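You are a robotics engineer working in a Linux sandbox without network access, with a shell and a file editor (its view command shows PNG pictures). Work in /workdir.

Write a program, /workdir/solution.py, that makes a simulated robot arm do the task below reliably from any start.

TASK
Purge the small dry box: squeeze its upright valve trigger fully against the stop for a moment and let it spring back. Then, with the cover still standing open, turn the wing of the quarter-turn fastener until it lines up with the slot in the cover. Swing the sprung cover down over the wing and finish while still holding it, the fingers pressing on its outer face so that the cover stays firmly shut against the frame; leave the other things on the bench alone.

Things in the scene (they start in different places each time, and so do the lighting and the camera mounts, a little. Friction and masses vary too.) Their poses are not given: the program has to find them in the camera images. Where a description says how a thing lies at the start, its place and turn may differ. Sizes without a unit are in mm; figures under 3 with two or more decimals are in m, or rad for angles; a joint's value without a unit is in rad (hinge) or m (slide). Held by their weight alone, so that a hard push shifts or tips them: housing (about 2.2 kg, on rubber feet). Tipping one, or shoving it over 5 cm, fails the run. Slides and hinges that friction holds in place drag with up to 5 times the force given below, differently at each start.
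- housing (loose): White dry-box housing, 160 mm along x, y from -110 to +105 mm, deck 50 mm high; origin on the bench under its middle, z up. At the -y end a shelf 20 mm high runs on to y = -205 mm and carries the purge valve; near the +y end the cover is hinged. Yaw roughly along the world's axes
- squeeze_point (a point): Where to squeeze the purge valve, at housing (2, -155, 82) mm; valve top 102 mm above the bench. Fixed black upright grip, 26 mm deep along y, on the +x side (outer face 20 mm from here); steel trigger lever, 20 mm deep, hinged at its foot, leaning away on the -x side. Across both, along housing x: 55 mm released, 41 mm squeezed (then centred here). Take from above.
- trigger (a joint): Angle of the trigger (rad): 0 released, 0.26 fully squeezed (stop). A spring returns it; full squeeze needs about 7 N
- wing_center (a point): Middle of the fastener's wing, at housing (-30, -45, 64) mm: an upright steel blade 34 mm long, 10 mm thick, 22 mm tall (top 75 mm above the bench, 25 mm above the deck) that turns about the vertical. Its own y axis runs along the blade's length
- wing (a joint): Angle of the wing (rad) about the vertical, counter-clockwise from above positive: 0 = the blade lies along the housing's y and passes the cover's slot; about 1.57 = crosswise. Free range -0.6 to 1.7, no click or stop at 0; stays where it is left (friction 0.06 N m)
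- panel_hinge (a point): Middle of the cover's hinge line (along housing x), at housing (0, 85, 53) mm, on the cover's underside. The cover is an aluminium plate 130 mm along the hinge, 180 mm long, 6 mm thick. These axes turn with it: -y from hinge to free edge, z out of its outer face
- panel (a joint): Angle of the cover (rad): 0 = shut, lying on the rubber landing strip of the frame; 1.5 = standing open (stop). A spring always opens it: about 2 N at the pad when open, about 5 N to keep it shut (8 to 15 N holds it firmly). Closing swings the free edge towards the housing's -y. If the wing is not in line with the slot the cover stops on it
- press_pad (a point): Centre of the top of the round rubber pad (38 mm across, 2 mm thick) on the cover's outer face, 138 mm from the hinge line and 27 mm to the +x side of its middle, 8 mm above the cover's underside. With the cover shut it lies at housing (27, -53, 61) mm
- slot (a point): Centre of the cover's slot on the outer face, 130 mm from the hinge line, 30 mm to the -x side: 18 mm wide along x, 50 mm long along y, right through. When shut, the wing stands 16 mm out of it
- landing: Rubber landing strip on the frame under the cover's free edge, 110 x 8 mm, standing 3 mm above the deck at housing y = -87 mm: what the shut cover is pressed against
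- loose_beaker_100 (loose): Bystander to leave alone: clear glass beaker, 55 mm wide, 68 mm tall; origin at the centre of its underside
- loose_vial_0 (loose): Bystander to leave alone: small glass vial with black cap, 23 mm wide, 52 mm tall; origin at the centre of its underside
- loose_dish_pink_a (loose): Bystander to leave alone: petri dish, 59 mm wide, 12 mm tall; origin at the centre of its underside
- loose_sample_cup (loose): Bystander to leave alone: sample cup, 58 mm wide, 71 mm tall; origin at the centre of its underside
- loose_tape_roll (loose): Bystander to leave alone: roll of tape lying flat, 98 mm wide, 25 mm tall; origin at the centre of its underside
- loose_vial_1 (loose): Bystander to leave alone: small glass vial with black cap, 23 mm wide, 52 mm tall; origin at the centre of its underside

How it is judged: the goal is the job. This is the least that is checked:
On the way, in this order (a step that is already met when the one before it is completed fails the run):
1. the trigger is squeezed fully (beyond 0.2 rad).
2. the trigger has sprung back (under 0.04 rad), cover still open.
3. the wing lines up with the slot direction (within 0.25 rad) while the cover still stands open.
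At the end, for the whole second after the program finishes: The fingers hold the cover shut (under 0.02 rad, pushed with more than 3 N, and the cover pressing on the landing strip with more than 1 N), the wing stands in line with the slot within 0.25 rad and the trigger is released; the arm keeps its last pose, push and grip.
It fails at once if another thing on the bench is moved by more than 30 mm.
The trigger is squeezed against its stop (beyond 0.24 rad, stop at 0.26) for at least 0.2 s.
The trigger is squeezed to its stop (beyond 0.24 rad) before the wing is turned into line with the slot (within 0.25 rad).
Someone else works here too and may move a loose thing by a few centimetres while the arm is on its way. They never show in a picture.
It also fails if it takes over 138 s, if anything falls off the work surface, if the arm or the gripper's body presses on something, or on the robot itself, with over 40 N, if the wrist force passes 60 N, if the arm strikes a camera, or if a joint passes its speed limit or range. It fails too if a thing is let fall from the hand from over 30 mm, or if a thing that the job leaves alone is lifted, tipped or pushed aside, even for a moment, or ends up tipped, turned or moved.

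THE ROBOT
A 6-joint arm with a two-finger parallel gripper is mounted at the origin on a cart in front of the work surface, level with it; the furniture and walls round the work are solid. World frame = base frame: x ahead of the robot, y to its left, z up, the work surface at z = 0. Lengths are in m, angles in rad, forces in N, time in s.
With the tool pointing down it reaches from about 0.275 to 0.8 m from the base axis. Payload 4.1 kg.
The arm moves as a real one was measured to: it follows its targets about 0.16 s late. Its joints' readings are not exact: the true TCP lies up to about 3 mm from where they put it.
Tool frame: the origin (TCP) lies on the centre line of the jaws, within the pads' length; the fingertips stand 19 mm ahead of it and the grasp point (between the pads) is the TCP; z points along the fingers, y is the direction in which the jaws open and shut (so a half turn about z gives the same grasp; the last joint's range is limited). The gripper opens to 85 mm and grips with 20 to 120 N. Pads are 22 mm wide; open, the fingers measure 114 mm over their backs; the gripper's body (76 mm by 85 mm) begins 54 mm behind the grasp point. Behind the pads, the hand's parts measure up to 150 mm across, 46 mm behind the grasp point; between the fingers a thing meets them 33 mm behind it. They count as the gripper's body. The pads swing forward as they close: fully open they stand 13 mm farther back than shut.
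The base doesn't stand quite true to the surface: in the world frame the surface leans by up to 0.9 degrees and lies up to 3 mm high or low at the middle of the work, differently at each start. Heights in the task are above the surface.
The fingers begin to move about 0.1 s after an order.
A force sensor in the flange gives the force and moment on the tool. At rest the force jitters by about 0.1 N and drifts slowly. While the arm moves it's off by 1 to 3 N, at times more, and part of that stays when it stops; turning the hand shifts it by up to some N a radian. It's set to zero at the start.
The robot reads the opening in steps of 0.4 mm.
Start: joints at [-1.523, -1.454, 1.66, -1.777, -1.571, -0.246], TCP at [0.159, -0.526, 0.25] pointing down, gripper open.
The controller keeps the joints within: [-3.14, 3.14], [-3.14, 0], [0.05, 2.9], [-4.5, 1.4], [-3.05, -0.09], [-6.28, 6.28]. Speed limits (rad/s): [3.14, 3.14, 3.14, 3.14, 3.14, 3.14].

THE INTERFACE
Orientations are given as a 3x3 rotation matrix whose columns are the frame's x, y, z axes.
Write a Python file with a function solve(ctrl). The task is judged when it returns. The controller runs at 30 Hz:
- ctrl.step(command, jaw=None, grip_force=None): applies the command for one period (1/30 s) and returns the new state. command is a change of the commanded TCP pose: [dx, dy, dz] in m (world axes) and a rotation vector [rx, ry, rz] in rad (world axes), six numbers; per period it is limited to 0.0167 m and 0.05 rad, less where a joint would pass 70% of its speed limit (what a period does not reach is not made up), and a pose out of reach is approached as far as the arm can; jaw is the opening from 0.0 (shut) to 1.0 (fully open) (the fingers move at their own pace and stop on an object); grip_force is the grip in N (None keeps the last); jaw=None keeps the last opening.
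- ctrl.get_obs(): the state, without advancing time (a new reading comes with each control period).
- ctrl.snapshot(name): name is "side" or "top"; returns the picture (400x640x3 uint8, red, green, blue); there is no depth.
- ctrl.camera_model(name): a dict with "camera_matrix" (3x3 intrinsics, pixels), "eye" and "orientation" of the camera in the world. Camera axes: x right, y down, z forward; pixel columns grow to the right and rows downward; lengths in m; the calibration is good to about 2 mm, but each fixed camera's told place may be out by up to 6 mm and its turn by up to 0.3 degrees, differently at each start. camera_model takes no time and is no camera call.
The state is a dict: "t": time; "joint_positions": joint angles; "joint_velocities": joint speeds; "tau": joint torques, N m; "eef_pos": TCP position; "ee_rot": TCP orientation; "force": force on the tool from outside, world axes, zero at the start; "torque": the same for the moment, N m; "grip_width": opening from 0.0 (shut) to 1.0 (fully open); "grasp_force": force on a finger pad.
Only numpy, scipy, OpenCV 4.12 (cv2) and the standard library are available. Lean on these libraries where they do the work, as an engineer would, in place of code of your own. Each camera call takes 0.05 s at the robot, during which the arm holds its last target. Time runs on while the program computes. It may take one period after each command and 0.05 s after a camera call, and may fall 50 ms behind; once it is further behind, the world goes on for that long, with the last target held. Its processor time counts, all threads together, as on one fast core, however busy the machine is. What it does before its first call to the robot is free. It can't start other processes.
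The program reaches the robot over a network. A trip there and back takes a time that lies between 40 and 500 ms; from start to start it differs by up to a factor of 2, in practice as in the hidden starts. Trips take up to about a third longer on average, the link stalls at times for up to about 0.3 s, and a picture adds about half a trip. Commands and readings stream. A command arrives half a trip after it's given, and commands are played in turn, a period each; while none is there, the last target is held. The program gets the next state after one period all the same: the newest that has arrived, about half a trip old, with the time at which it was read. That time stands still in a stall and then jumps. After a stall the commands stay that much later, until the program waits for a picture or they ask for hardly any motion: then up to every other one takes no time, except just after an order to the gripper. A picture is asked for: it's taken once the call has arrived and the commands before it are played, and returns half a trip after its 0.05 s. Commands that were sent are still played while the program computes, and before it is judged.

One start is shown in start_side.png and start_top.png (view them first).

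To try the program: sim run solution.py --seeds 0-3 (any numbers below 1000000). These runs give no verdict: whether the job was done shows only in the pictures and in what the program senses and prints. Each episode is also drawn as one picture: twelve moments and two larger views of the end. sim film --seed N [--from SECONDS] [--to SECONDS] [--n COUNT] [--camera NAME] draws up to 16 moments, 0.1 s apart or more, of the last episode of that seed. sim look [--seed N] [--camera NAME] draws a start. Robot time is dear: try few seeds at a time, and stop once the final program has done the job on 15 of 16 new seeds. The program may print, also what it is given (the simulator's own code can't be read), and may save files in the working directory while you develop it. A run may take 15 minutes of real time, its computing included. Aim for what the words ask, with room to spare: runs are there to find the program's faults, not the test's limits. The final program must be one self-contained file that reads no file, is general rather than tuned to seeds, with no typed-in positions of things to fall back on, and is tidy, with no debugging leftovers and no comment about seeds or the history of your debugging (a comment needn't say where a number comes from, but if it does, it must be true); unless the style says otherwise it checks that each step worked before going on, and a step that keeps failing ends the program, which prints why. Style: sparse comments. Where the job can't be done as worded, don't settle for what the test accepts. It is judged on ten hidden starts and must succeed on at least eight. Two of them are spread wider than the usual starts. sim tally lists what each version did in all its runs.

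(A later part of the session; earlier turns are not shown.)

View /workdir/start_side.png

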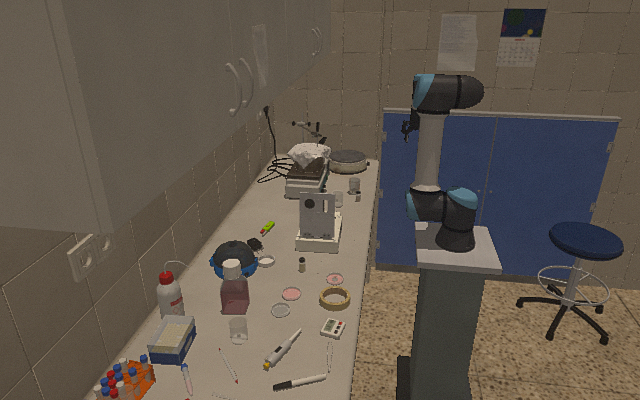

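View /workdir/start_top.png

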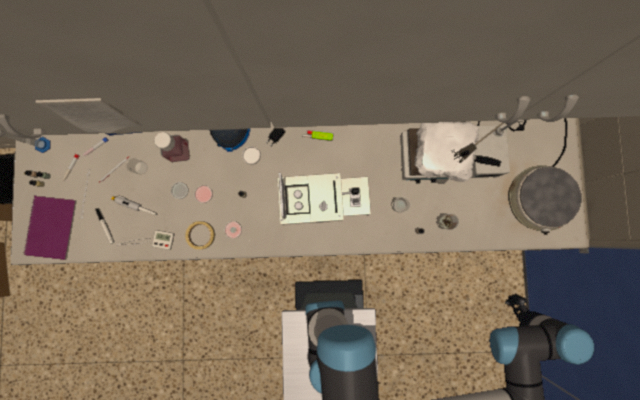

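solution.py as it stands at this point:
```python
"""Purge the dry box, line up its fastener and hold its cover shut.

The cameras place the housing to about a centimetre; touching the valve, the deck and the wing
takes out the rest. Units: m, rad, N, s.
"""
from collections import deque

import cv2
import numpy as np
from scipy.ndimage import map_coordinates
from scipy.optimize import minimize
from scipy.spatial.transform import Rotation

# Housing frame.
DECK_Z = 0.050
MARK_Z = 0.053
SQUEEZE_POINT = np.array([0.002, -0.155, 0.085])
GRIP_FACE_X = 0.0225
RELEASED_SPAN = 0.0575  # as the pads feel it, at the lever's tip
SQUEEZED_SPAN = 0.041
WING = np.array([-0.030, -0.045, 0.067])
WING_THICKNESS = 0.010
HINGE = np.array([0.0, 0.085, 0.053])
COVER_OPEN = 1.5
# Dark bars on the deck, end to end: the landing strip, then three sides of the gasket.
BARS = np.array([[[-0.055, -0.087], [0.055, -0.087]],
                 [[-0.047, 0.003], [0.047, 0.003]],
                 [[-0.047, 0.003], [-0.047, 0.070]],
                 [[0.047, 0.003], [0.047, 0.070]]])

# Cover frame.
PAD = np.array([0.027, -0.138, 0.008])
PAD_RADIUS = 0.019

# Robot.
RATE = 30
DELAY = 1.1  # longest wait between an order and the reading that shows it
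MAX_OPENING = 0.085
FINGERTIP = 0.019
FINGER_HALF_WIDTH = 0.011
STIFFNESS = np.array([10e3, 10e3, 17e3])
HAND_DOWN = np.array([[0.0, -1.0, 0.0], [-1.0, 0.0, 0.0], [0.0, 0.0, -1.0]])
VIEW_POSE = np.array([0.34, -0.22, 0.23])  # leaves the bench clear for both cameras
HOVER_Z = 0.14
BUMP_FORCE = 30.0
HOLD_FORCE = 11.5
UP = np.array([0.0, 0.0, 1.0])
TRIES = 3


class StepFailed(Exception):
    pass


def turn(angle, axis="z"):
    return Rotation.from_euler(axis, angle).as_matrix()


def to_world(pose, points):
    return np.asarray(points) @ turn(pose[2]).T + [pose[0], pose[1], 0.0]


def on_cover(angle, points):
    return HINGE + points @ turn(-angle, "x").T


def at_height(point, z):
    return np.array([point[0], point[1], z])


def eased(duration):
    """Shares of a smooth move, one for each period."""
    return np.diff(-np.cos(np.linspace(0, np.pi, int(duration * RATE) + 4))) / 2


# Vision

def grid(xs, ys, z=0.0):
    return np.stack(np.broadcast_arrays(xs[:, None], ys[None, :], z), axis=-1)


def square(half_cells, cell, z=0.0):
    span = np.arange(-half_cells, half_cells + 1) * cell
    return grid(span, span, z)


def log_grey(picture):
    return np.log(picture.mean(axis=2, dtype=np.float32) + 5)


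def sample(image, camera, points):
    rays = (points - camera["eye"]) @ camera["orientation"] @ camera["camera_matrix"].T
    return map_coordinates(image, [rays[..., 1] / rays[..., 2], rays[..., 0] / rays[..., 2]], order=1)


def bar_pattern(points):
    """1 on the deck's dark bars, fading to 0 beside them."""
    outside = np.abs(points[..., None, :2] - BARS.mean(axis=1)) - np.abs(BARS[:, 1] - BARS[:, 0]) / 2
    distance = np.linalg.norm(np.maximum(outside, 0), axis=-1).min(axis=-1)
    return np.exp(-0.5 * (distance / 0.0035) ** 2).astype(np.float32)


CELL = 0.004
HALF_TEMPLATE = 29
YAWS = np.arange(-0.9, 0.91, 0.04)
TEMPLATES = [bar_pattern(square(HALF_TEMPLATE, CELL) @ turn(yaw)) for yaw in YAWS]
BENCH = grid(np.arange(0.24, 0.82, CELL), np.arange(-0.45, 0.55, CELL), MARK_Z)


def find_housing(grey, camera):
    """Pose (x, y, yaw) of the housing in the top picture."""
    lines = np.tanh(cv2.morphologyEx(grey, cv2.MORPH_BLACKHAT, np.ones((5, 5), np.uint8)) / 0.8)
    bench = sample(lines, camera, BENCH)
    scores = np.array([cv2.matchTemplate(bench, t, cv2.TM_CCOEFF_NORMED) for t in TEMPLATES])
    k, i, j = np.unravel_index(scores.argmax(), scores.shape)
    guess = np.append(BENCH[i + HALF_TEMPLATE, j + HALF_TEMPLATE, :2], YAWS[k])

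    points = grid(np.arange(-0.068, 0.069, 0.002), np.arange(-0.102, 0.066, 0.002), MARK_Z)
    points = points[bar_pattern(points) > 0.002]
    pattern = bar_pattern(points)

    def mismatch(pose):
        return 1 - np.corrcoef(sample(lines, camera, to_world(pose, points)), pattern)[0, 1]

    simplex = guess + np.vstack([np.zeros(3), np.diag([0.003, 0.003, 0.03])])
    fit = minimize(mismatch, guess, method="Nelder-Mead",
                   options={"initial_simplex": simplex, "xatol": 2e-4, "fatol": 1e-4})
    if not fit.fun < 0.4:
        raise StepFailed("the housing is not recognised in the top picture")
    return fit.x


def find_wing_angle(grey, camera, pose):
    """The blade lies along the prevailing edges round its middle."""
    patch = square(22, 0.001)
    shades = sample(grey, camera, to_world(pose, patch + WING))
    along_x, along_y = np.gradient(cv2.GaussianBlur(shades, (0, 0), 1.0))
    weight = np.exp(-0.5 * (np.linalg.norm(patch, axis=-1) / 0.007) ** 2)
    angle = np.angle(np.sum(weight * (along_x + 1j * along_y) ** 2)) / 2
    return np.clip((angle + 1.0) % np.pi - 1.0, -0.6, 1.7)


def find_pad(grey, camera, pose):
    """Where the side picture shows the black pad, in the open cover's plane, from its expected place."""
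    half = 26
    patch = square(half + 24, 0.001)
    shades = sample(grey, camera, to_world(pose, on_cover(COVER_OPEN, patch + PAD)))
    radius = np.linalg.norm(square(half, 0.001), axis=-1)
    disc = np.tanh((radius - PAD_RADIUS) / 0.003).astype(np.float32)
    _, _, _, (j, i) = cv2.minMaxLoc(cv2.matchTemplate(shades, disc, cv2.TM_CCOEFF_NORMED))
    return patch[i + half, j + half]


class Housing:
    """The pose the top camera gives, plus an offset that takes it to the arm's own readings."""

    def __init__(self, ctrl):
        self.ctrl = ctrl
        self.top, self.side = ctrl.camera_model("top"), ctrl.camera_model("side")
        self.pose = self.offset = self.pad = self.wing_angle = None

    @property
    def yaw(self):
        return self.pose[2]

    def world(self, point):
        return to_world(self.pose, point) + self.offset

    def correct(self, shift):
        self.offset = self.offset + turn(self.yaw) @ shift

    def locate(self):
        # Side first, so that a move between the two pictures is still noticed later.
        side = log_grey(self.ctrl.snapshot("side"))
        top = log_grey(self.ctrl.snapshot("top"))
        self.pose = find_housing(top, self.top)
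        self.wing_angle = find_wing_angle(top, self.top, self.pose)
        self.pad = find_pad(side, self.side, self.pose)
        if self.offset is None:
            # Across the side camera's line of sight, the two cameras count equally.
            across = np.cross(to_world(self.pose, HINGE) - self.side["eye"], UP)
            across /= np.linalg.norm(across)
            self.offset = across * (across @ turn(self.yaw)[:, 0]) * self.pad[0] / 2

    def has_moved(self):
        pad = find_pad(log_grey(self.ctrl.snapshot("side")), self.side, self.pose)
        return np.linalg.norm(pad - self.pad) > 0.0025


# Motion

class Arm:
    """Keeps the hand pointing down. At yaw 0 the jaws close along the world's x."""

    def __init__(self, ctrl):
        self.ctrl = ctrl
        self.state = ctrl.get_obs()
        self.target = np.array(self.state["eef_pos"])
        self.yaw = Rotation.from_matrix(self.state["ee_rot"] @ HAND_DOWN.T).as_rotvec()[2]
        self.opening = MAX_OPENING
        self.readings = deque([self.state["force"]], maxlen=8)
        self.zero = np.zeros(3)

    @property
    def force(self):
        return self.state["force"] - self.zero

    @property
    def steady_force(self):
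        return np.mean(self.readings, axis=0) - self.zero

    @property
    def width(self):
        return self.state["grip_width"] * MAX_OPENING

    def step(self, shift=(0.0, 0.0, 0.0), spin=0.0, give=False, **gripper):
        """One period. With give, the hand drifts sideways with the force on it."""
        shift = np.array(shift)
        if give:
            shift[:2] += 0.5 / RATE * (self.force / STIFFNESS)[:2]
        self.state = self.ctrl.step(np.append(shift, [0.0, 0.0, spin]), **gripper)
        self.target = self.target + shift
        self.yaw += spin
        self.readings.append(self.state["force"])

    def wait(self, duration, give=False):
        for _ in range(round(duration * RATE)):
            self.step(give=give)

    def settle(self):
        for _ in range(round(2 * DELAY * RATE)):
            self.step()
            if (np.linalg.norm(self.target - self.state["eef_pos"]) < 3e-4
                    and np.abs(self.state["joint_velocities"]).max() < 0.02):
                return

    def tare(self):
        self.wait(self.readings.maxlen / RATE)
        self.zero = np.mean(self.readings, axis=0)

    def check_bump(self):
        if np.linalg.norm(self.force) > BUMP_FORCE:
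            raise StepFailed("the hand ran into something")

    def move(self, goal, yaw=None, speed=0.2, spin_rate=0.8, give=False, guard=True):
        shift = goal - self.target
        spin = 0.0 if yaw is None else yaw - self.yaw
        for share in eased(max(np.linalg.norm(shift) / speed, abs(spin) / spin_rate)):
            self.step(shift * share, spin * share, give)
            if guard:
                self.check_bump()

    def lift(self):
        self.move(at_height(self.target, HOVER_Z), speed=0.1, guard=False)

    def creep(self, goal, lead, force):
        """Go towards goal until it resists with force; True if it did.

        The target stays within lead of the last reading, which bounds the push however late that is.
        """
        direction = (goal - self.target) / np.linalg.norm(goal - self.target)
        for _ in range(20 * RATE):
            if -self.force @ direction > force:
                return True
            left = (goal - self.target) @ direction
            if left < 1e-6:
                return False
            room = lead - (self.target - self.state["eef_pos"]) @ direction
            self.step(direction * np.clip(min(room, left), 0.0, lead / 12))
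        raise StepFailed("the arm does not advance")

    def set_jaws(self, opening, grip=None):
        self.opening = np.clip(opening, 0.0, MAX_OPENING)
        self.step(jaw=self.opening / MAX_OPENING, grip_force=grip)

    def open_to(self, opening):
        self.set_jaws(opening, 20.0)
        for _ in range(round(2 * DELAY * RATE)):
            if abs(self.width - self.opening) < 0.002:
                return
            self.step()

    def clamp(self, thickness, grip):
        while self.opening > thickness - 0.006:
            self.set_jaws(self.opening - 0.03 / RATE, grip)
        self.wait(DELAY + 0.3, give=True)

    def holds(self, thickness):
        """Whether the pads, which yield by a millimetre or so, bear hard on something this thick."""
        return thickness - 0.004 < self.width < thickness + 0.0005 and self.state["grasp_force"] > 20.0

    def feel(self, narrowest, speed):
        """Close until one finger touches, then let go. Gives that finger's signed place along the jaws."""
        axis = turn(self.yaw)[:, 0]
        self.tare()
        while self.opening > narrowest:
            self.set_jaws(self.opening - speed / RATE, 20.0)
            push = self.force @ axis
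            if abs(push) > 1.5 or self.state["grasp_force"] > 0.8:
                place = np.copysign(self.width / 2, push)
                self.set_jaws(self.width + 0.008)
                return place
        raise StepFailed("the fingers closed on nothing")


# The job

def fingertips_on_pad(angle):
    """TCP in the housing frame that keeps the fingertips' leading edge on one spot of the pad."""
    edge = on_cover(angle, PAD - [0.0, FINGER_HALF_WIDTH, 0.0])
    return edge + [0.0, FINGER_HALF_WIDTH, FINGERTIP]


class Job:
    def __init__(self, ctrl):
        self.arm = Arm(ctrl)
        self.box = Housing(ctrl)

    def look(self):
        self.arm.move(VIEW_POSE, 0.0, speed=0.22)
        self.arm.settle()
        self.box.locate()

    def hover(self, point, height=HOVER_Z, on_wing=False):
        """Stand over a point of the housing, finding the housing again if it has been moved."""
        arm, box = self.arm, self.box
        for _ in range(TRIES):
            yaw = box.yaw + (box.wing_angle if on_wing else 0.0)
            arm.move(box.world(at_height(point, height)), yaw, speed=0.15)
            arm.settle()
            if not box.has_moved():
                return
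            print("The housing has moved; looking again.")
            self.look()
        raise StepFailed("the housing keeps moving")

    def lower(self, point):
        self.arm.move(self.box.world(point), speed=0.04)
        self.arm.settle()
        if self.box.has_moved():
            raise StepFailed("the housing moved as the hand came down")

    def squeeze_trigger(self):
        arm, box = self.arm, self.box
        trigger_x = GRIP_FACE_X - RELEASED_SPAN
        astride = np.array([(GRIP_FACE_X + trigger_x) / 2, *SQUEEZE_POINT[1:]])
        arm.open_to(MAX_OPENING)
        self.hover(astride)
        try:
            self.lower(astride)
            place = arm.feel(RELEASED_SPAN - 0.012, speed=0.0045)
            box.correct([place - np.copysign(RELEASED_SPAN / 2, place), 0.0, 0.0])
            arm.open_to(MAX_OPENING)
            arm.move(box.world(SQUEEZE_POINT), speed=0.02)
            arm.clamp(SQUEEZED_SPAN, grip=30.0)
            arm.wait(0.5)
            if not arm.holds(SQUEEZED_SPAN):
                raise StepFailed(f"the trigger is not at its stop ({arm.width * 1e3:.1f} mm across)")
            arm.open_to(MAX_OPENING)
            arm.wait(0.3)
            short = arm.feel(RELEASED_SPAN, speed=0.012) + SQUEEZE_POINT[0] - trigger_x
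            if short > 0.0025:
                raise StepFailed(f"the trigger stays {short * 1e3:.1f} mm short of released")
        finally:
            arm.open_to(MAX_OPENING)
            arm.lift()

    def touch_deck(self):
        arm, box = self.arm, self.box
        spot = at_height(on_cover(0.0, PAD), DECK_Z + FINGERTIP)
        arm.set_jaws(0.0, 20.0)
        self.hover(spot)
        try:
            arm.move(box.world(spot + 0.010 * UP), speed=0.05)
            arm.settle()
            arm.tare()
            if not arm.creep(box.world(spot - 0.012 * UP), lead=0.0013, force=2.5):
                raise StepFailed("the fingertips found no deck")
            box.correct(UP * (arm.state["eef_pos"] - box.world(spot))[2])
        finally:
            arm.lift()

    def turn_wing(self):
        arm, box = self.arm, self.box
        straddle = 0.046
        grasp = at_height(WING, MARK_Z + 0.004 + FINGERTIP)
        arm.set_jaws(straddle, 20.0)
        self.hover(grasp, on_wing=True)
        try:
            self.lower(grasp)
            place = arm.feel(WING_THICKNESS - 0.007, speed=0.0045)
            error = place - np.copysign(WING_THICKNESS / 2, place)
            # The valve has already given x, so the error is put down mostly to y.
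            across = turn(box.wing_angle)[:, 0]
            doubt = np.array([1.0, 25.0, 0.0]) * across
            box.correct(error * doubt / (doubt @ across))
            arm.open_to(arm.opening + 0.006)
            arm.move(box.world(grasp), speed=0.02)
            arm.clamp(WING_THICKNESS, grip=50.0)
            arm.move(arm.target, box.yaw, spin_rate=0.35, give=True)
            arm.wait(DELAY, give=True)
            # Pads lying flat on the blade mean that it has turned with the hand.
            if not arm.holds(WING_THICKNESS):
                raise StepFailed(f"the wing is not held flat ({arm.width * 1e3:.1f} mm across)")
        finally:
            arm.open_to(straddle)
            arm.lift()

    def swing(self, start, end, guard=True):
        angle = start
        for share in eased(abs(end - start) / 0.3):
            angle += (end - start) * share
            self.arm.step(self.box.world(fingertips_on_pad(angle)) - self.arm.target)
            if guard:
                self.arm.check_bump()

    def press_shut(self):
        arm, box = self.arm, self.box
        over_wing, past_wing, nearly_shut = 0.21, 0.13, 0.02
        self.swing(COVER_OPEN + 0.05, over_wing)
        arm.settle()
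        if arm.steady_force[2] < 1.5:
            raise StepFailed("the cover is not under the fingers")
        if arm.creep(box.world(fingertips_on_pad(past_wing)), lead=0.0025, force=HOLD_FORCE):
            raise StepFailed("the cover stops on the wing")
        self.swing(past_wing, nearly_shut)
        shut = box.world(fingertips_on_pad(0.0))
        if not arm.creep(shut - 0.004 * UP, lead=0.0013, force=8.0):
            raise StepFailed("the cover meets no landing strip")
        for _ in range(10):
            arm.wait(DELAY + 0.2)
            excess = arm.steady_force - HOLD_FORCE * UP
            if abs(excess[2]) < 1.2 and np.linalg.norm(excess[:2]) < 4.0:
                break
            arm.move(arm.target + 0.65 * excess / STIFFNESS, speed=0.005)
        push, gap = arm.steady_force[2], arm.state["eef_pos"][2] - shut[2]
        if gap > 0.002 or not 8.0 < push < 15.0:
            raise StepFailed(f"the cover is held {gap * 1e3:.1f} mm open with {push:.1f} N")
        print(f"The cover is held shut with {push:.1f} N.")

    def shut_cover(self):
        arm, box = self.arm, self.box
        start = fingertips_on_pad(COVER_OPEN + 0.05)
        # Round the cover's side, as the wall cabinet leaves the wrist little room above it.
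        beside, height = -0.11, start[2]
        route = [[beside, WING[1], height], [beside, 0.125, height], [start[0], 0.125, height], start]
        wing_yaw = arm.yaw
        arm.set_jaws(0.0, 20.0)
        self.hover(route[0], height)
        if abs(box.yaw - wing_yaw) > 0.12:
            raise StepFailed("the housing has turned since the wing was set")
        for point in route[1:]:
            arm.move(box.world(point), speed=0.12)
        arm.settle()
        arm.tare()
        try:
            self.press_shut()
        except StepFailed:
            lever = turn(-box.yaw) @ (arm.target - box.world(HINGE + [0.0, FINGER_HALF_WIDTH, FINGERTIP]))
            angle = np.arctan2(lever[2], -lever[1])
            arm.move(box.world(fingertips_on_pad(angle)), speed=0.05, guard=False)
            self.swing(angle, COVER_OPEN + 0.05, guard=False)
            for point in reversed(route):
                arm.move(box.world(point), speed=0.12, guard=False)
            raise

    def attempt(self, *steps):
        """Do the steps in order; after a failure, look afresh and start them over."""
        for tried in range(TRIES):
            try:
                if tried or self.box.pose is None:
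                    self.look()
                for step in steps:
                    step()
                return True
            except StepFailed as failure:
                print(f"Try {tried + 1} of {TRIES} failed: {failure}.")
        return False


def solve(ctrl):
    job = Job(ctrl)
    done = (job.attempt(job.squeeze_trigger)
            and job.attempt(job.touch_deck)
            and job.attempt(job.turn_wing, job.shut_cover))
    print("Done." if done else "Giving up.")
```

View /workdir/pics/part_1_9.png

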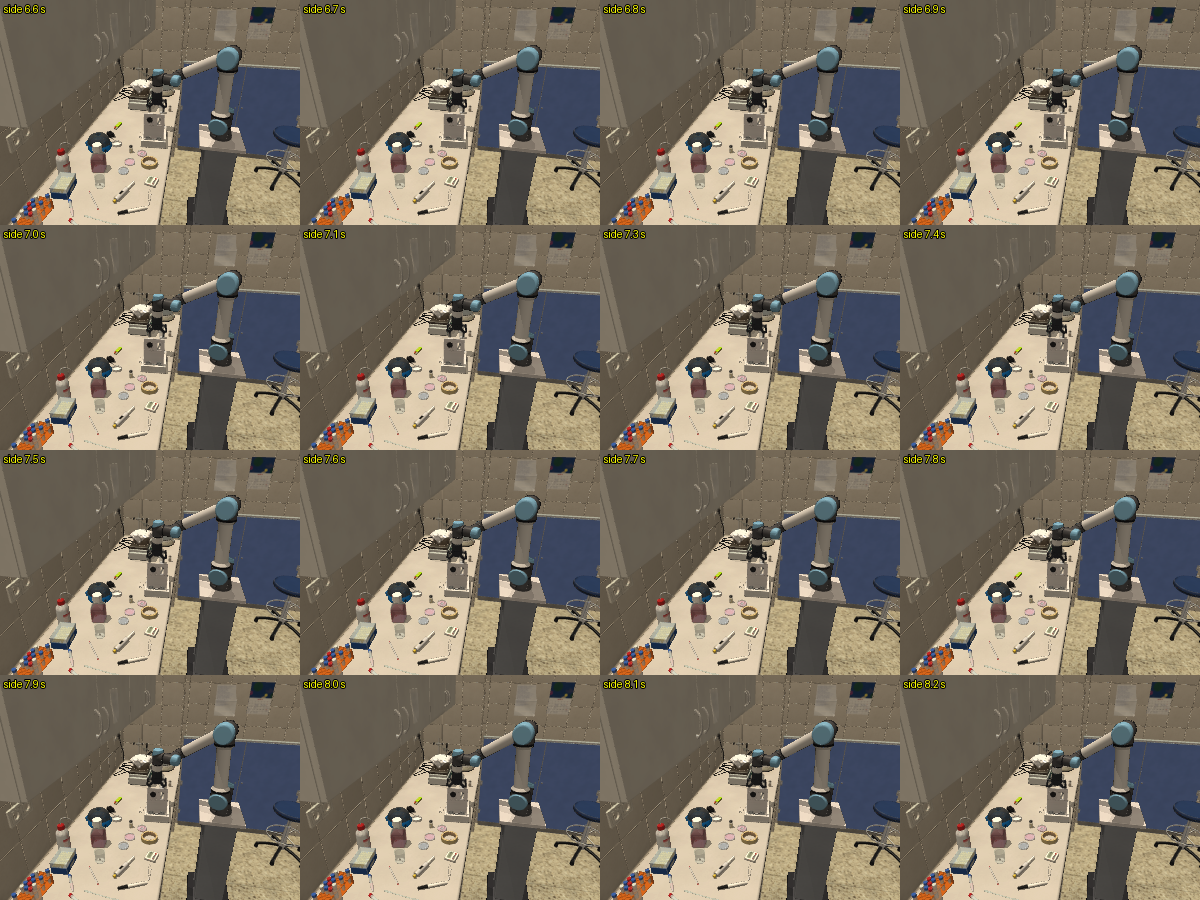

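```bash
cd /workdir; python3 - <<'E'
s=open('solution.py').read()
def r(a,b):
    global s
    assert s.count(a)==1,a
    s=s.replace(a,b)
a=s.index("    def hover(self");b=s.index("    def squeeze_trigger")
s=s[:a]+'''    def approach(self, point, on_wing=False):
        """Come down to a point of the housing, finding the housing again if it has been moved."""
        arm, box = self.arm, self.box
        for _ in range(TRIES):
            yaw = box.yaw + (box.wing_angle if on_wing else 0.0)
            arm.move(box.world(at_height(point, max(point[2], HOVER_Z))), yaw, speed=0.15)
            arm.move(box.world(point), speed=0.06)
            arm.settle()
            if not box.has_moved():
                return
            print("The housing has moved; looking again.")
            arm.lift()
            self.look()
        raise StepFailed("the housing keeps moving")

    def straddle(self, grasp, entered_z):
        """Lower the open fingers round a part, gently until their tips are past its top."""
        arm, box = self.arm, self.box
        arm.tare()
        if arm.creep(box.world(at_height(grasp, entered_z)), lead=0.002, force=5.0):
            raise StepFailed("a finger came down on the part")
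        arm.move(box.world(grasp), speed=0.03)
        arm.settle()
        if box.has_moved():
            raise StepFailed("the housing moved as the hand came down")

'''+s[b:]
r('''        self.hover(astride)
        try:
            self.lower(astride)
''','''        level = VALVE_TOP + OPEN_FINGERTIP
        try:
            self.approach(at_height(astride, level + 0.011))
            self.straddle(astride, level - 0.006)
''')
r('''        self.hover(spot)
        try:
            arm.move(box.world(spot + 0.010 * UP), speed=0.05)
            arm.settle()
''','''        try:
            self.approach(spot + 0.012 * UP)
''')
r('''        straddle = 0.046
''','''        opening = 0.046
''')
r('''        arm.set_jaws(straddle, 20.0)
        self.hover(grasp, on_wing=True)
        try:
            self.lower(grasp)
''','''        level = WING_TOP + FINGERTIP
        arm.set_jaws(opening, 20.0)
        try:
            self.approach(at_height(grasp, level + 0.001), on_wing=True)
            self.straddle(grasp, level - 0.007)
''')
r("arm.open_to(straddle)","arm.open_to(opening)")
r("self.hover(route[0], height)","self.approach(route[0])")
r("[beside, 0.125, height], [start[0], 0.125, height]","[beside, behind, height], [start[0], behind, height]")
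r("beside, height = -0.11, start[2]","beside, behind, height = -0.11, 0.135, start[2]")
r("self.move(at_height(self.target, HOVER_Z), speed","self.move(at_height(self.target, max(self.target[2], HOVER_Z)), speed")
r("FINGERTIP = 0.019\n","FINGERTIP = 0.019\nOPEN_FINGERTIP = 0.006\n")
r("GRIP_FACE_X =","VALVE_TOP = 0.102\nGRIP_FACE_X =")
r("WING_THICKNESS = ","WING_TOP = 0.075\nWING_THICKNESS = ")
r("square(half + 24, 0.001)","square(half + 30, 0.001)")
r("        self.pose = self.offset = self.pad = self.wing_angle = None\n","        self.pose = self.offset = self.pad = self.wing_angle = None\n        self.touched = False\n")
r("turn(self.yaw) @ shift\n","turn(self.yaw) @ shift\n        self.touched = True\n")
r("if self.offset is None:","if not self.touched:")
r("abs(end - start) / 0.3","abs(end - start) / 0.35")
open('solution.py','w').write(s)
E
cat solution.py dbg.py logw.py > exp.py; sim run exp.py --seeds 8-13
```

```text
seed 8: ran (95.16 s, 0.11 s of it while the program computed)
  peaks (forces smoothed over 0.04 s; joint_speed as a share of its limit): {'wrist_N': 17.57, 'joint_speed': 0.37}; upsets: ['housing was moved 16 mm at 6.4 s']
  printed:
    3.6 locate (array([583.14,  50.51,  17.74]), np.float64(1.37), array([ 0., -7.,  0.]), array([ 0.,  0., -0.]))
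    The housing has moved; looking again.
    10.9 locate (array([592.32,  63.71,  16.19]), np.float64(1.39), array([-1., -7.,  0.]), array([-0.48, -0.11,  0.  ]))
    19.7 creep (False, array([-0.3 , -0.08,  0.38]), array([-0.01,  0.01,  1.8 ]))
    27.6 feel 30.7
    27.6 correct (array([1.99, 0.  , 0.  ]), array([ 1.51, -0.07,  0.  ]))
    32.0 clamp (39.8, array([ 0.52, -0.64,  4.19]), 30)
    35.3 feel -36.3
    45.1 creep (True, array([-1.3 ,  0.44,  3.01]), array([ 0.01,  0.  , 13.33]))
    45.1 correct (array([0.  , 0.  , 1.33]), array([ 1.51, -0.07,  1.33]))
    52.3 creep (False, array([ 0.28, -0.01,  0.26]), array([-0.01,  0.01,  1.78]))
    61.1 feel 8.9
    61.1 correct (array([0.03, 3.93, 0.  ]), array([1.48, 3.85, 1.33]))
    64.4 clamp (9.1, array([-1.87, -3.77,  1.95]), 48)
    86.7 creep (False, array([-0.83, -3.98,  5.09]), array([ 0.23, -0.05,  2.44]))
    90.7 creep (True, array([-2.79, -4.91,  8.37]), array([ 0.25, -0.56,  3.85]))
    The cover is held shut with 11.4 N.
    Done.
    logs/0.37555.pkl
seed 9: ran (95.0 s, 0.07 s of it while the program computed)
  peaks (forces smoothed over 0.04 s; joint_speed as a share of its limit): {'wrist_N': 28.41, 'joint_speed': 0.37}; upsets: ['housing was moved 22 mm at 5.9 s']
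  printed:
    3.4 locate (array([463.8 , 141.76,  82.06]), np.float64(1.38), array([ 1., 14.,  0.]), array([ 0.49,  0.07, -0.  ]))
    The housing has moved; looking again.
    10.5 locate (array([445.06, 131.01,  83.01]), np.float64(1.36), array([ 1., 14.,  0.]), array([ 0.5 ,  0.06, -0.  ]))
    19.2 creep (False, array([0.37, 0.26, 0.21]), array([-0.  , -0.01,  1.83]))
    25.0 feel -35.9
    25.0 correct (array([-7.12,  0.  ,  0.  ]), array([-6.6 , -0.53,  0.  ]))
    28.8 clamp (39.8, array([-0.97,  0.27,  6.5 ]), 31)
    32.2 feel -36.9
    42.8 creep (True, array([-1.93,  0.06,  3.6 ]), array([ 0.02, -0.01, 12.63]))
    42.8 correct (array([0.  , 0.  , 0.63]), array([-6.6 , -0.53,  0.63]))
    50.1 creep (False, array([-0.3 , -0.1 , -0.17]), array([-0.01, -0.01,  1.92]))
    60.7 feel -5.1
    60.7 correct (array([-0.  , -0.13, -0.  ]), array([-6.59, -0.65,  0.63]))
    63.7 clamp (8.7, array([-1.69, -1.17,  3.7 ]), 50)
    85.7 creep (False, array([-1.71, -3.74,  4.83]), array([0.09, 0.12, 2.36]))
    88.9 creep (True, array([-3.42, -5.45,  8.38]), array([ 0.1 , -0.38,  3.91]))
    The cover is held shut with 11.5 N.
    Done.
    logs/0.38142.pkl
seed 10: ran (92.52 s, 0.12 s of it while the program computed)
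  peaks (forces smoothed over 0.04 s; joint_speed as a share of its limit): {'wrist_N': 17.6, 'joint_speed': 0.37}
  printed:
    3.6 locate (array([566.53, 101.62, 187.66]), np.float64(1.23), array([4., 3., 0.]), array([ 1.96,  0.4 , -0.  ]))
    13.3 creep (False, array([-0.21,  0.28,  0.09]), array([-0.01,  0.  ,  1.83]))
    21.4 feel -30.3
    21.4 correct (array([-1.6,  0. ,  0. ]), array([0.39, 0.1 , 0.  ]))
    25.6 clamp (39.8, array([-1.33, -1.01,  6.01]), 30)
    29.3 feel -36.7
    39.2 creep (True, array([-1.4 ,  0.48,  3.25]), array([ 0.02,  0.  , 15.06]))
    39.2 correct (array([0.  , 0.  , 3.06]), array([0.39, 0.1 , 3.06]))
    46.6 creep (False, array([ 0.16, -0.24, -0.08]), array([-0.  , -0.01,  1.87]))
    56.4 feel -7.1
    56.4 correct (array([-0.03, -2.21, -0.  ]), array([ 0.77, -2.07,  3.06]))
    59.6 clamp (8.7, array([-0.86,  0.14,  1.69]), 50)
    81.8 creep (False, array([-2.88, -2.74,  4.6 ]), array([-0.04,  0.13,  2.25]))
    85.2 creep (True, array([-4.4 , -2.91,  8.19]), array([ 0.02, -0.26,  3.86]))
    The cover is held shut with 10.4 N.
    Done.
    logs/0.39667.pkl
seed 11: ran (90.98 s, 0.12 s of it while the program computed)
  peaks (forces smoothed over 0.04 s; joint_speed as a share of its limit): {'wrist_N': 21.47, 'joint_speed': 0.36}
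  printed:
    3.6 locate (array([476.85, 144.57, 120.29]), np.float64(1.05), array([21.,  1.,  0.]), array([10.35,  1.73, -0.  ]))
    12.9 creep (False, array([ 0.58, -0.58,  0.26]), array([-0.  ,  0.  ,  1.83]))
    21.0 feel -30.7
    21.0 correct (array([-1.99,  0.  ,  0.  ]), array([8.37, 1.49, 0.  ]))
    25.4 clamp (39.8, array([ 0.22, -0.24,  5.03]), 30)
    28.8 feel -36.7
    40.3 creep (True, array([-1.11,  0.03,  2.79]), array([ 0.02,  0.01, 10.61]))
    40.3 correct (array([-0.  , -0.  , -1.39]), array([ 8.37,  1.49, -1.39]))
    47.4 creep (False, array([ 0.01, -0.17,  0.34]), array([-0.02,  0.01,  1.66]))
    57.4 feel 6.3
    57.4 correct (array([0.03, 1.49, 0.  ]), array([ 8.22,  2.97, -1.39]))
    60.4 clamp (8.7, array([-1.88, -1.97,  3.09]), 49)
    82.0 creep (False, array([ 1.56, -3.34,  5.77]), array([0.45, 0.06, 2.43]))
    86.5 creep (True, array([ 1.17, -4.48,  8.28]), array([ 0.62, -0.43,  3.86]))
    The cover is held shut with 12.1 N.
    Done.
    logs/0.36163.pkl
seed 12: ran (88.97 s, 0.05 s of it while the program computed)
  peaks (forces smoothed over 0.04 s; joint_speed as a share of its limit): {'wrist_N': 23.79, 'joint_speed': 0.37}
  printed:
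    3.6 locate (array([470.3 ,  20.26, -97.04]), np.float64(1.21), array([ 3., -2.,  0.]), array([ 1.44,  0.22, -0.  ]))
    12.2 creep (False, array([0.03, 0.21, 0.39]), array([-0.01,  0.  ,  1.83]))
    20.5 feel -30.2
    20.5 correct (array([-1.4,  0. ,  0. ]), array([0.04, 0.35, 0.  ]))
    24.6 clamp (39.8, array([-0.75,  0.21,  6.02]), 30)
    28.1 feel -36.9
    37.9 creep (True, array([-0.97, -0.14,  2.58]), array([ 0.03, -0.01, 14.96]))
    37.9 correct (array([0.  , 0.  , 2.96]), array([0.04, 0.35, 2.96]))
    45.0 creep (False, array([ 0.33,  0.05, -0.77]), array([-0.02,  0.  ,  1.93]))
    54.0 feel -8.7
    54.0 correct (array([-0.06, -3.9 , -0.  ]), array([-0.39, -3.52,  2.96]))
    57.3 clamp (8.7, array([-0.69,  1.57,  2.67]), 49)
    79.8 creep (False, array([ 2.26, -2.94,  4.83]), array([0.56, 0.  , 2.39]))
    84.5 creep (True, array([ 0.93, -3.89,  8.98]), array([ 0.64, -0.47,  3.85]))
    The cover is held shut with 12.3 N.
    Done.
    logs/0.35922.pkl
seed 13: ran (109.12 s, 0.07 s of it while the program computed)
  peaks (forces smoothed over 0.04 s; joint_speed as a share of its limit): {'wrist_N': 25.57, 'joint_speed': 0.39}; upsets: ['housing was moved 32 mm at 5.6 s']
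  printed:
    4.2 locate (array([496.9 , -15.74,  47.71]), np.float64(1.06), array([-6., -3.,  0.]), array([-2.95, -0.43,  0.  ]))
    The housing has moved; looking again.
    11.9 locate (array([479.85, -42.52,  50.18]), np.float64(1.09), array([-6., -3.,  0.]), array([-2.96, -0.39,  0.  ]))
    22.5 creep (False, array([ 0.2 , -0.2 ,  1.31]), array([-0.  , -0.  ,  1.92]))
    31.6 feel -29.8
    31.6 correct (array([-1.01,  0.  ,  0.  ]), array([-3.97, -0.44,  0.  ]))
    36.1 clamp (39.8, array([ 1.18, -0.37,  5.19]), 30)
    40.0 feel -36.7
    52.7 creep (True, array([-1.02,  0.73,  3.07]), array([ 0.01, -0.01, 13.56]))
    52.7 correct (array([0.  , 0.  , 1.56]), array([-3.97, -0.44,  1.56]))
    61.0 creep (False, array([ 0.03,  0.09, -0.17]), array([-0.01,  0.  ,  1.91]))
    71.8 feel -6.3
    71.8 correct (array([-0.03, -1.46, -0.  ]), array([-3.93, -1.9 ,  1.56]))
    75.1 clamp (8.7, array([0.37, 4.29, 2.73]), 48)
    98.5 creep (False, array([-3.09, -2.71,  4.89]), array([-0.02,  0.1 ,  2.35]))
    103.0 creep (True, array([-5.21, -2.81,  8.16]), array([-0.02, -0.35,  3.87]))
    The cover is held shut with 11.2 N.
    Done.
    logs/0.40542.pkl
seed 8 drawn, picture: /workdir/pics/film_24_8.png
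seed 9 drawn, picture: /workdir/pics/film_24_9.png
seed 10 drawn, picture: /workdir/pics/film_24_10.png
seed 11 drawn, picture: /workdir/pics/film_24_11.png
seed 12 drawn, picture: /workdir/pics/film_24_12.png
seed 13 drawn, picture: /workdir/pics/film_24_13.png
6 run
```

```bash
cd /workdir; python3 - <<'E'
s=open('solution.py').read()
def r(a,b):
    global s
    assert s.count(a)==1,a
    s=s.replace(a,b)
r("square(half + 30, 0.001)","square(half + 36, 0.001)")
r("COVER_OPEN = 1.5\n","COVER_OPEN = 1.5\nCLEAR_OF_COVER = 1.56\n")
s=s.replace("COVER_OPEN + 0.05","CLEAR_OF_COVER")
r('''        if arm.steady_force[2] < 1.5:
''','''        spring = arm.steady_force[2]
        if spring < 1.5:
''')
r("lead=0.0025, force=HOLD_FORCE","lead=0.002, force=spring + 5.0")
r("shut - 0.004 * UP, lead=0.0013, force=8.0","shut - 0.006 * UP, lead=0.0013, force=spring + 3.5")
a=s.index("    def shut_cover");b=s.index("    def attempt")
s=s[:a]+'''    def ease_open(self):
        """Let the cover rise with the fingers rather than snap back."""
        arm, box = self.arm, self.box
        pivot = box.world(HINGE + [0.0, FINGER_HALF_WIDTH, FINGERTIP])
        lever = turn(-box.yaw) @ (arm.target - pivot)
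        angle = np.arctan2(lever[2], -lever[1])
        arm.move(box.world(fingertips_on_pad(angle)), speed=0.05, guard=False)
        self.swing(angle, CLEAR_OF_COVER, guard=False)

    def shut_cover(self):
        arm, box = self.arm, self.box
        start = fingertips_on_pad(CLEAR_OF_COVER)
        # Round the cover's side, as the wall cabinet leaves the wrist little room above it.
        beside, behind, height = -0.11, 0.135, start[2]
        route = [[beside, WING[1], height], [beside, behind, height], [start[0], behind, height], start]
        wing_yaw = arm.yaw
        arm.set_jaws(0.0, 20.0)
        self.approach(route[0])
        if abs(box.yaw - wing_yaw) > 0.12:
            raise StepFailed("the housing has turned since the wing was set")
        passed = route[:1]
        try:
            for point in route[1:]:
                arm.move(box.world(point), speed=0.12)
                passed.append(point)
            arm.settle()
            arm.tare()
            self.press_shut()
        except StepFailed:
            if len(passed) == len(route):
                self.ease_open()
            for point in reversed(passed):
                arm.move(box.world(point), speed=0.12, guard=False)
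            raise

'''+s[b:]
open('solution.py','w').write(s)
E
cat > inj.py <<'E'

_n=dict(loc=0,wing=0)
_l=Housing.locate
def _loc(s):
    _l(s); _n['loc']+=1
    if _n['loc']==1: s.offset=s.offset+turn(s.yaw)@[-0.026,0,0]
Housing.locate=_loc
_t=Job.turn_wing
def _tw(s):
    _n['wing']+=1
    if _n['wing']>1: _t(s)
    else: s.arm.move(s.box.world(at_height(WING,.14)),s.box.yaw)
Job.turn_wing=_tw
E
cat solution.py dbg.py inj.py logw.py > exp.py; sim run exp.py --seeds 1; sim look --seed 100 --camera top
```

```text
seed 1: ran (121.99 s, 0.09 s of it while the program computed)
  peaks (forces smoothed over 0.04 s; joint_speed as a share of its limit): {'wrist_N': 28.37, 'joint_speed': 0.27}
  printed:
    3.4 locate (array([517.33,  -1.71, 143.95]), np.float64(1.13), array([ 4., -5.,  0.]), array([ 1.98,  0.31, -0.  ]))
    10.2 creep (True, array([-2.77,  1.14,  6.06]), array([ 0.07, -0.03,  6.95]))
    Try 1 of 3 failed: a finger came down on the part.
    13.5 locate (array([517.33,  -1.71, 143.96]), np.float64(1.14), array([ 4., -5.,  0.]), array([ 1.98,  0.31, -0.  ]))
    21.9 creep (False, array([0.15, 0.3 , 0.27]), array([-0.01,  0.01,  1.81]))
    29.9 feel 30.3
    29.9 correct (array([1.6, 0. , 0. ]), array([3.56, 0.54, 0.  ]))
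    34.2 clamp (39.8, array([ 0.23, -0.9 ,  4.86]), 30)
    37.6 feel -36.7
    47.6 creep (True, array([-1.39, -0.25,  2.74]), array([ 0.02, -0.  , 13.19]))
    47.6 correct (array([0.  , 0.  , 1.19]), array([3.56, 0.54, 1.19]))
    64.4 creep (True, array([-3.59, -3.02, 11.83]), array([0.16, 0.4 , 4.51]))
    Try 1 of 3 failed: the cover stops on the wing.
    74.7 locate (array([517.19,  -1.7 , 142.96]), np.float64(1.17), array([ 4., -5.,  0.]), array([3.56, 0.54, 1.19]))
    81.1 creep (False, array([0.3 , 0.4 , 0.42]), array([-0.01,  0.  ,  1.78]))
    88.4 feel -11.8
    88.4 correct (array([-0.12, -7.36, -0.  ]), array([ 4.48, -6.76,  1.19]))
    92.0 clamp (8.7, array([-1.33,  0.32,  1.46]), 49)
    114.3 creep (False, array([-2.48, -3.24,  5.24]), array([-0.03, -0.03,  1.78]))
    117.5 creep (True, array([-4.23, -2.51,  8.51]), array([ 0.04, -0.31,  5.89]))
    The cover is held shut with 10.7 N.
    Done.
    logs/0.41033.pkl
seed 1 drawn, picture: /workdir/pics/film_25_1.png
1 run
picture: /workdir/pics/look_1.png
```

View /workdir/pics/film_25_1.png

```bash
cd /workdir; mkdir -p looks; for s in $(seq 100 129); do p=$(sim look --seed $s --camera top | awk '{print $2}'); cp $p looks/$s.png; done
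cat > tv2.py <<'E'
from solution import *
import pickle,glob
m=pickle.load(open('data/c_0.39307.pkl','rb'))['top_m'];out=[]
for f in sorted(glob.glob('looks/*.png')):
    im=cv2.imread(f)
    if f.endswith('100.png'):print(im.shape)
    im=cv2.resize(im,(640,400),interpolation=cv2.INTER_AREA);g=log_grey(im)
    p=find_housing(g,m);a=find_wing_angle(g,m,p);print(f,p.round(3),round(a,2))
    G=to_world(p,grid(np.arange(-.08,.06,.0005),np.arange(-.11,.04,.0005),.058))
    r=np.stack([sample(im[...,c],m,G) for c in range(3)],-1).copy()
    px=lambda q:(int((q[1]+.11)/.0005),int((q[0]+.08)/.0005))
    for b in BARS: cv2.line(r,px(b[0]),px(b[1]),(0,0,255))
    e=np.array([-np.sin(a),np.cos(a)])
    for sg in (1,-1):cv2.line(r,px(WING[:2]+sg*.018*e),px(WING[:2]+sg*.035*e),(255,0,0),2)
    out.append(r)
cv2.imwrite('z.png',cv2.vconcat([cv2.hconcat(out[i:i+6]) for i in range(0,30,6)]))
E
python3 tv2.py
```

View /workdir/z.png

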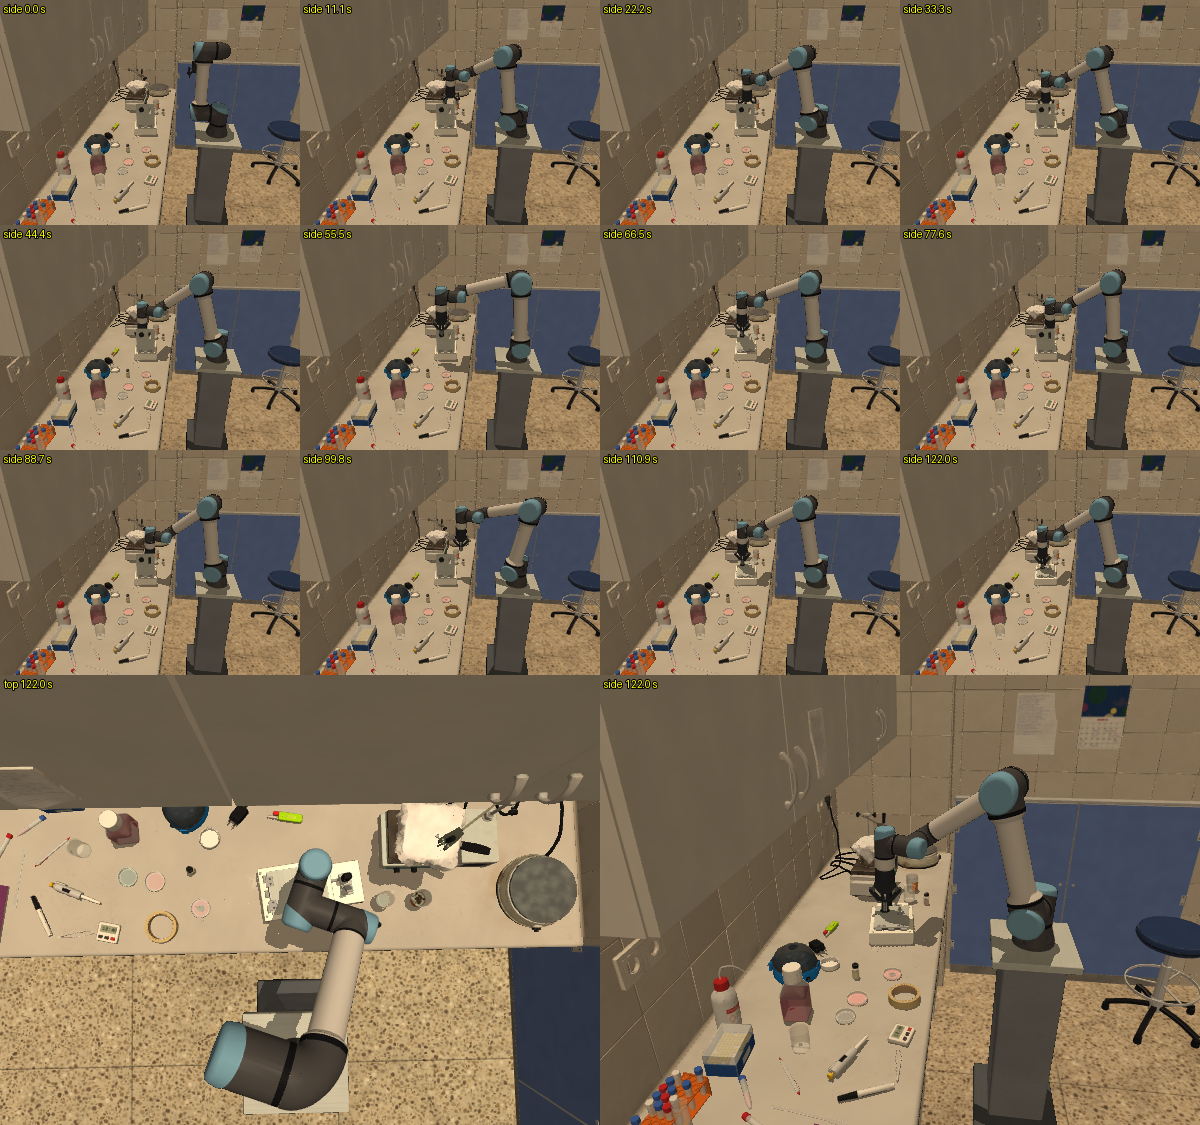

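```text
(400, 640, 3)
looks/100.png [ 0.481  0.203 -0.129] 1.53
looks/101.png [0.537 0.152 0.376] 1.12
looks/102.png [ 0.628  0.021 -0.012] 1.38
looks/103.png [ 0.503 -0.039 -0.376] 1.5
looks/104.png [ 0.512  0.045 -0.382] 1.16
looks/105.png [ 0.519  0.136 -0.102] 1.17
looks/106.png [ 0.488  0.137 -0.033] 1.52
looks/107.png [ 0.542 -0.026 -0.293] 1.2
looks/108.png [ 0.572 -0.029  0.095] 1.09
looks/109.png [ 0.551  0.059 -0.213] 1.28
looks/110.png [0.557 0.177 0.14 ] 1.12
looks/111.png [ 0.486  0.094 -0.067] 1.47
looks/112.png [0.58  0.048 0.067] 0.93
looks/113.png [0.504 0.102 0.219] 1.27
looks/114.png [0.523 0.074 0.154] 1.34
looks/115.png [0.501 0.041 0.265] 0.95
looks/116.png [ 0.571  0.114 -0.003] 1.29
looks/117.png [ 0.507 -0.021 -0.057] 1.32
looks/118.png [ 0.591  0.105 -0.512] 1.25
looks/119.png [ 0.58   0.128 -0.236] 1.44
looks/120.png [ 0.524 -0.038 -0.326] 1.4
looks/121.png [0.539 0.139 0.177] 1.27
looks/122.png [ 0.612  0.016 -0.544] 1.42
looks/123.png [ 0.568 -0.067 -0.535] 0.97
looks/124.png [0.594 0.    0.133] 1.43
looks/125.png [0.493 0.156 0.298] 0.99
looks/126.png [0.479 0.148 0.069] 1.04
looks/127.png [0.513 0.137 0.392] 1.16
looks/128.png [ 0.545  0.081 -0.251] 1.01
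looks/129.png [ 0.55   0.055 -0.02 ] 1.46
```

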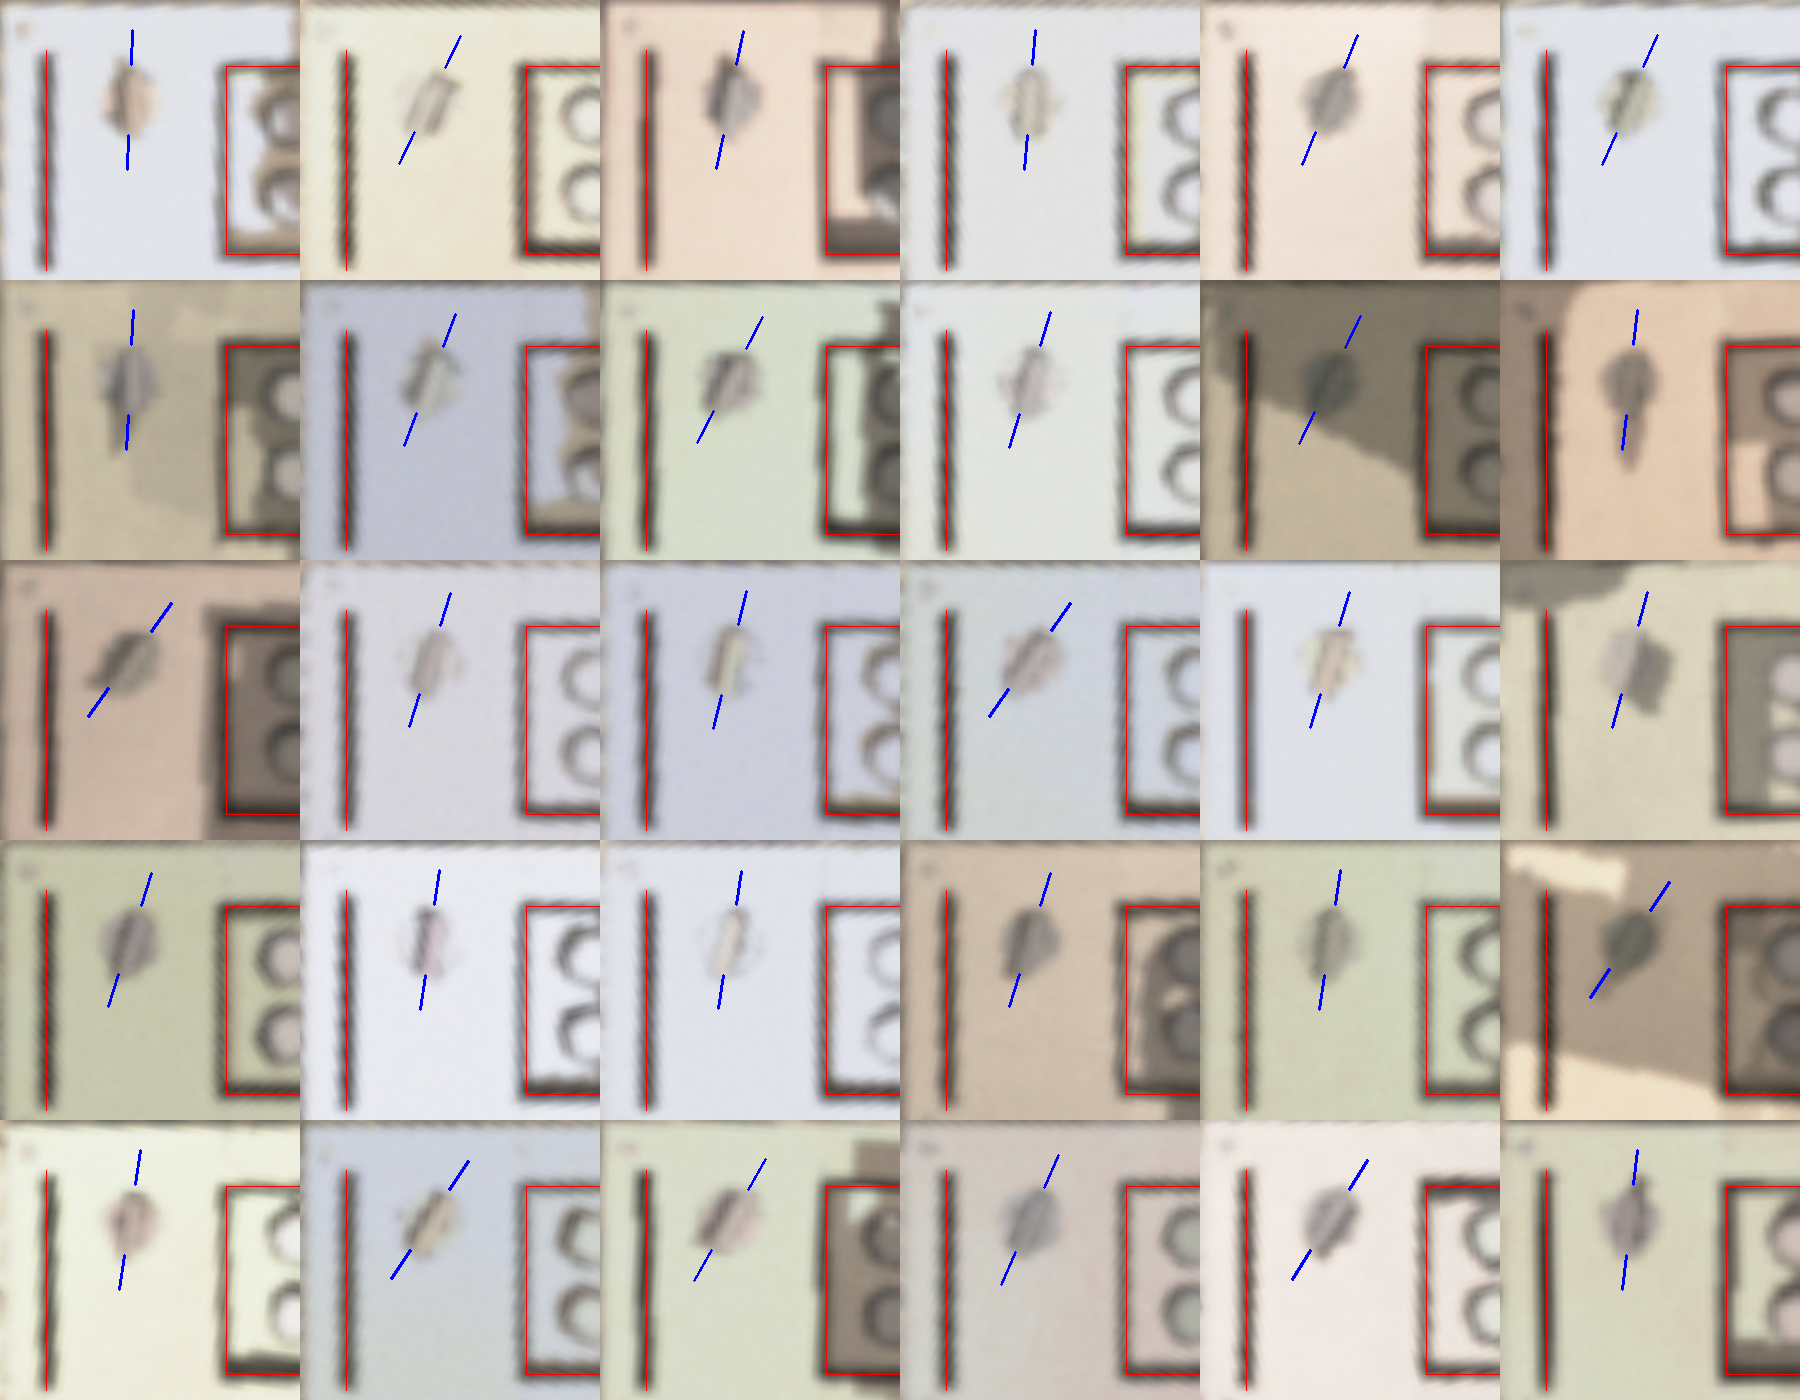

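```bash
cd /workdir; cat > tv3.py <<'E'
from solution import *
import pickle,glob
m=pickle.load(open('data/c_0.39307.pkl','rb'))['top_m']
patch=square(22,.001);R=np.linalg.norm(patch,axis=-1);rng=np.random.default_rng(0)
def est(sh,g0,sig,ridge=0):
    sh=cv2.GaussianBlur(sh.astype('f4'),(0,0),1.0)
    gx,gy=np.gradient(sh);g=gx+1j*gy
    if ridge:
        xx,xy=np.gradient(gx);_,yy=np.gradient(gy);h=(xx-yy+2j*xy)*np.sign(xx+yy);t=h/(abs(h)+g0/3)
    else: t=g**2/(abs(g)**2+g0**2)
    return (np.angle(np.sum(np.exp(-.5*(R/sig)**2)*t))/2+1)%np.pi-1
S=[]
for f in sorted(glob.glob('looks/*.png')):
    g=log_grey(cv2.imread(f));p=find_housing(g,m);S.append((sample(g,m,to_world(p,patch+WING)),find_wing_angle(g,m,p)))
E=[(rng.uniform(0,6.3),rng.uniform(-.012,.012)) for _ in range(30)]
for ridge in (0,1):
 for g0 in (10,.02,.01,.005,.002):
  for sig in (.007,.01):
    c=[abs(est(s,g0,sig,ridge)-a) for s,a in S]
    e=[abs((est(s-.3*np.tanh((patch[...,0]*np.cos(t)+patch[...,1]*np.sin(t)-d)/.003),g0,sig,ridge)-a+1.57)%np.pi-1.57) for s,a in S for t,d in E]
    print(ridge,g0,sig,'clean max %.2f'%max(c),'shadow >.3 %.2f >.6 %.2f'%(np.mean(np.array(e)>.3),np.mean(np.array(e)>.6)))
E
python3 tv3.py
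```

```text
0 10 0.007 clean max 0.00 shadow >.3 0.63 >.6 0.30
0 10 0.01 clean max 0.08 shadow >.3 0.68 >.6 0.38
0 0.02 0.007 clean max 0.05 shadow >.3 0.35 >.6 0.11
0 0.02 0.01 clean max 0.05 shadow >.3 0.46 >.6 0.13
0 0.01 0.007 clean max 0.06 shadow >.3 0.31 >.6 0.09
0 0.01 0.01 clean max 0.07 shadow >.3 0.39 >.6 0.09
0 0.005 0.007 clean max 0.07 shadow >.3 0.28 >.6 0.08
0 0.005 0.01 clean max 0.07 shadow >.3 0.34 >.6 0.08
0 0.002 0.007 clean max 0.08 shadow >.3 0.27 >.6 0.08
0 0.002 0.01 clean max 0.06 shadow >.3 0.33 >.6 0.07
1 10 0.007 clean max 0.08 shadow >.3 0.34 >.6 0.09
1 10 0.01 clean max 0.12 shadow >.3 0.51 >.6 0.16
1 0.02 0.007 clean max 0.07 shadow >.3 0.30 >.6 0.08
1 0.02 0.01 clean max 0.13 shadow >.3 0.48 >.6 0.12
1 0.01 0.007 clean max 0.08 shadow >.3 0.29 >.6 0.07
1 0.01 0.01 clean max 0.13 shadow >.3 0.46 >.6 0.11
1 0.005 0.007 clean max 0.08 shadow >.3 0.28 >.6 0.07
1 0.005 0.01 clean max 0.14 shadow >.3 0.44 >.6 0.10
1 0.002 0.007 clean max 0.08 shadow >.3 0.28 >.6 0.07
1 0.002 0.01 clean max 0.14 shadow >.3 0.44 >.6 0.10
```

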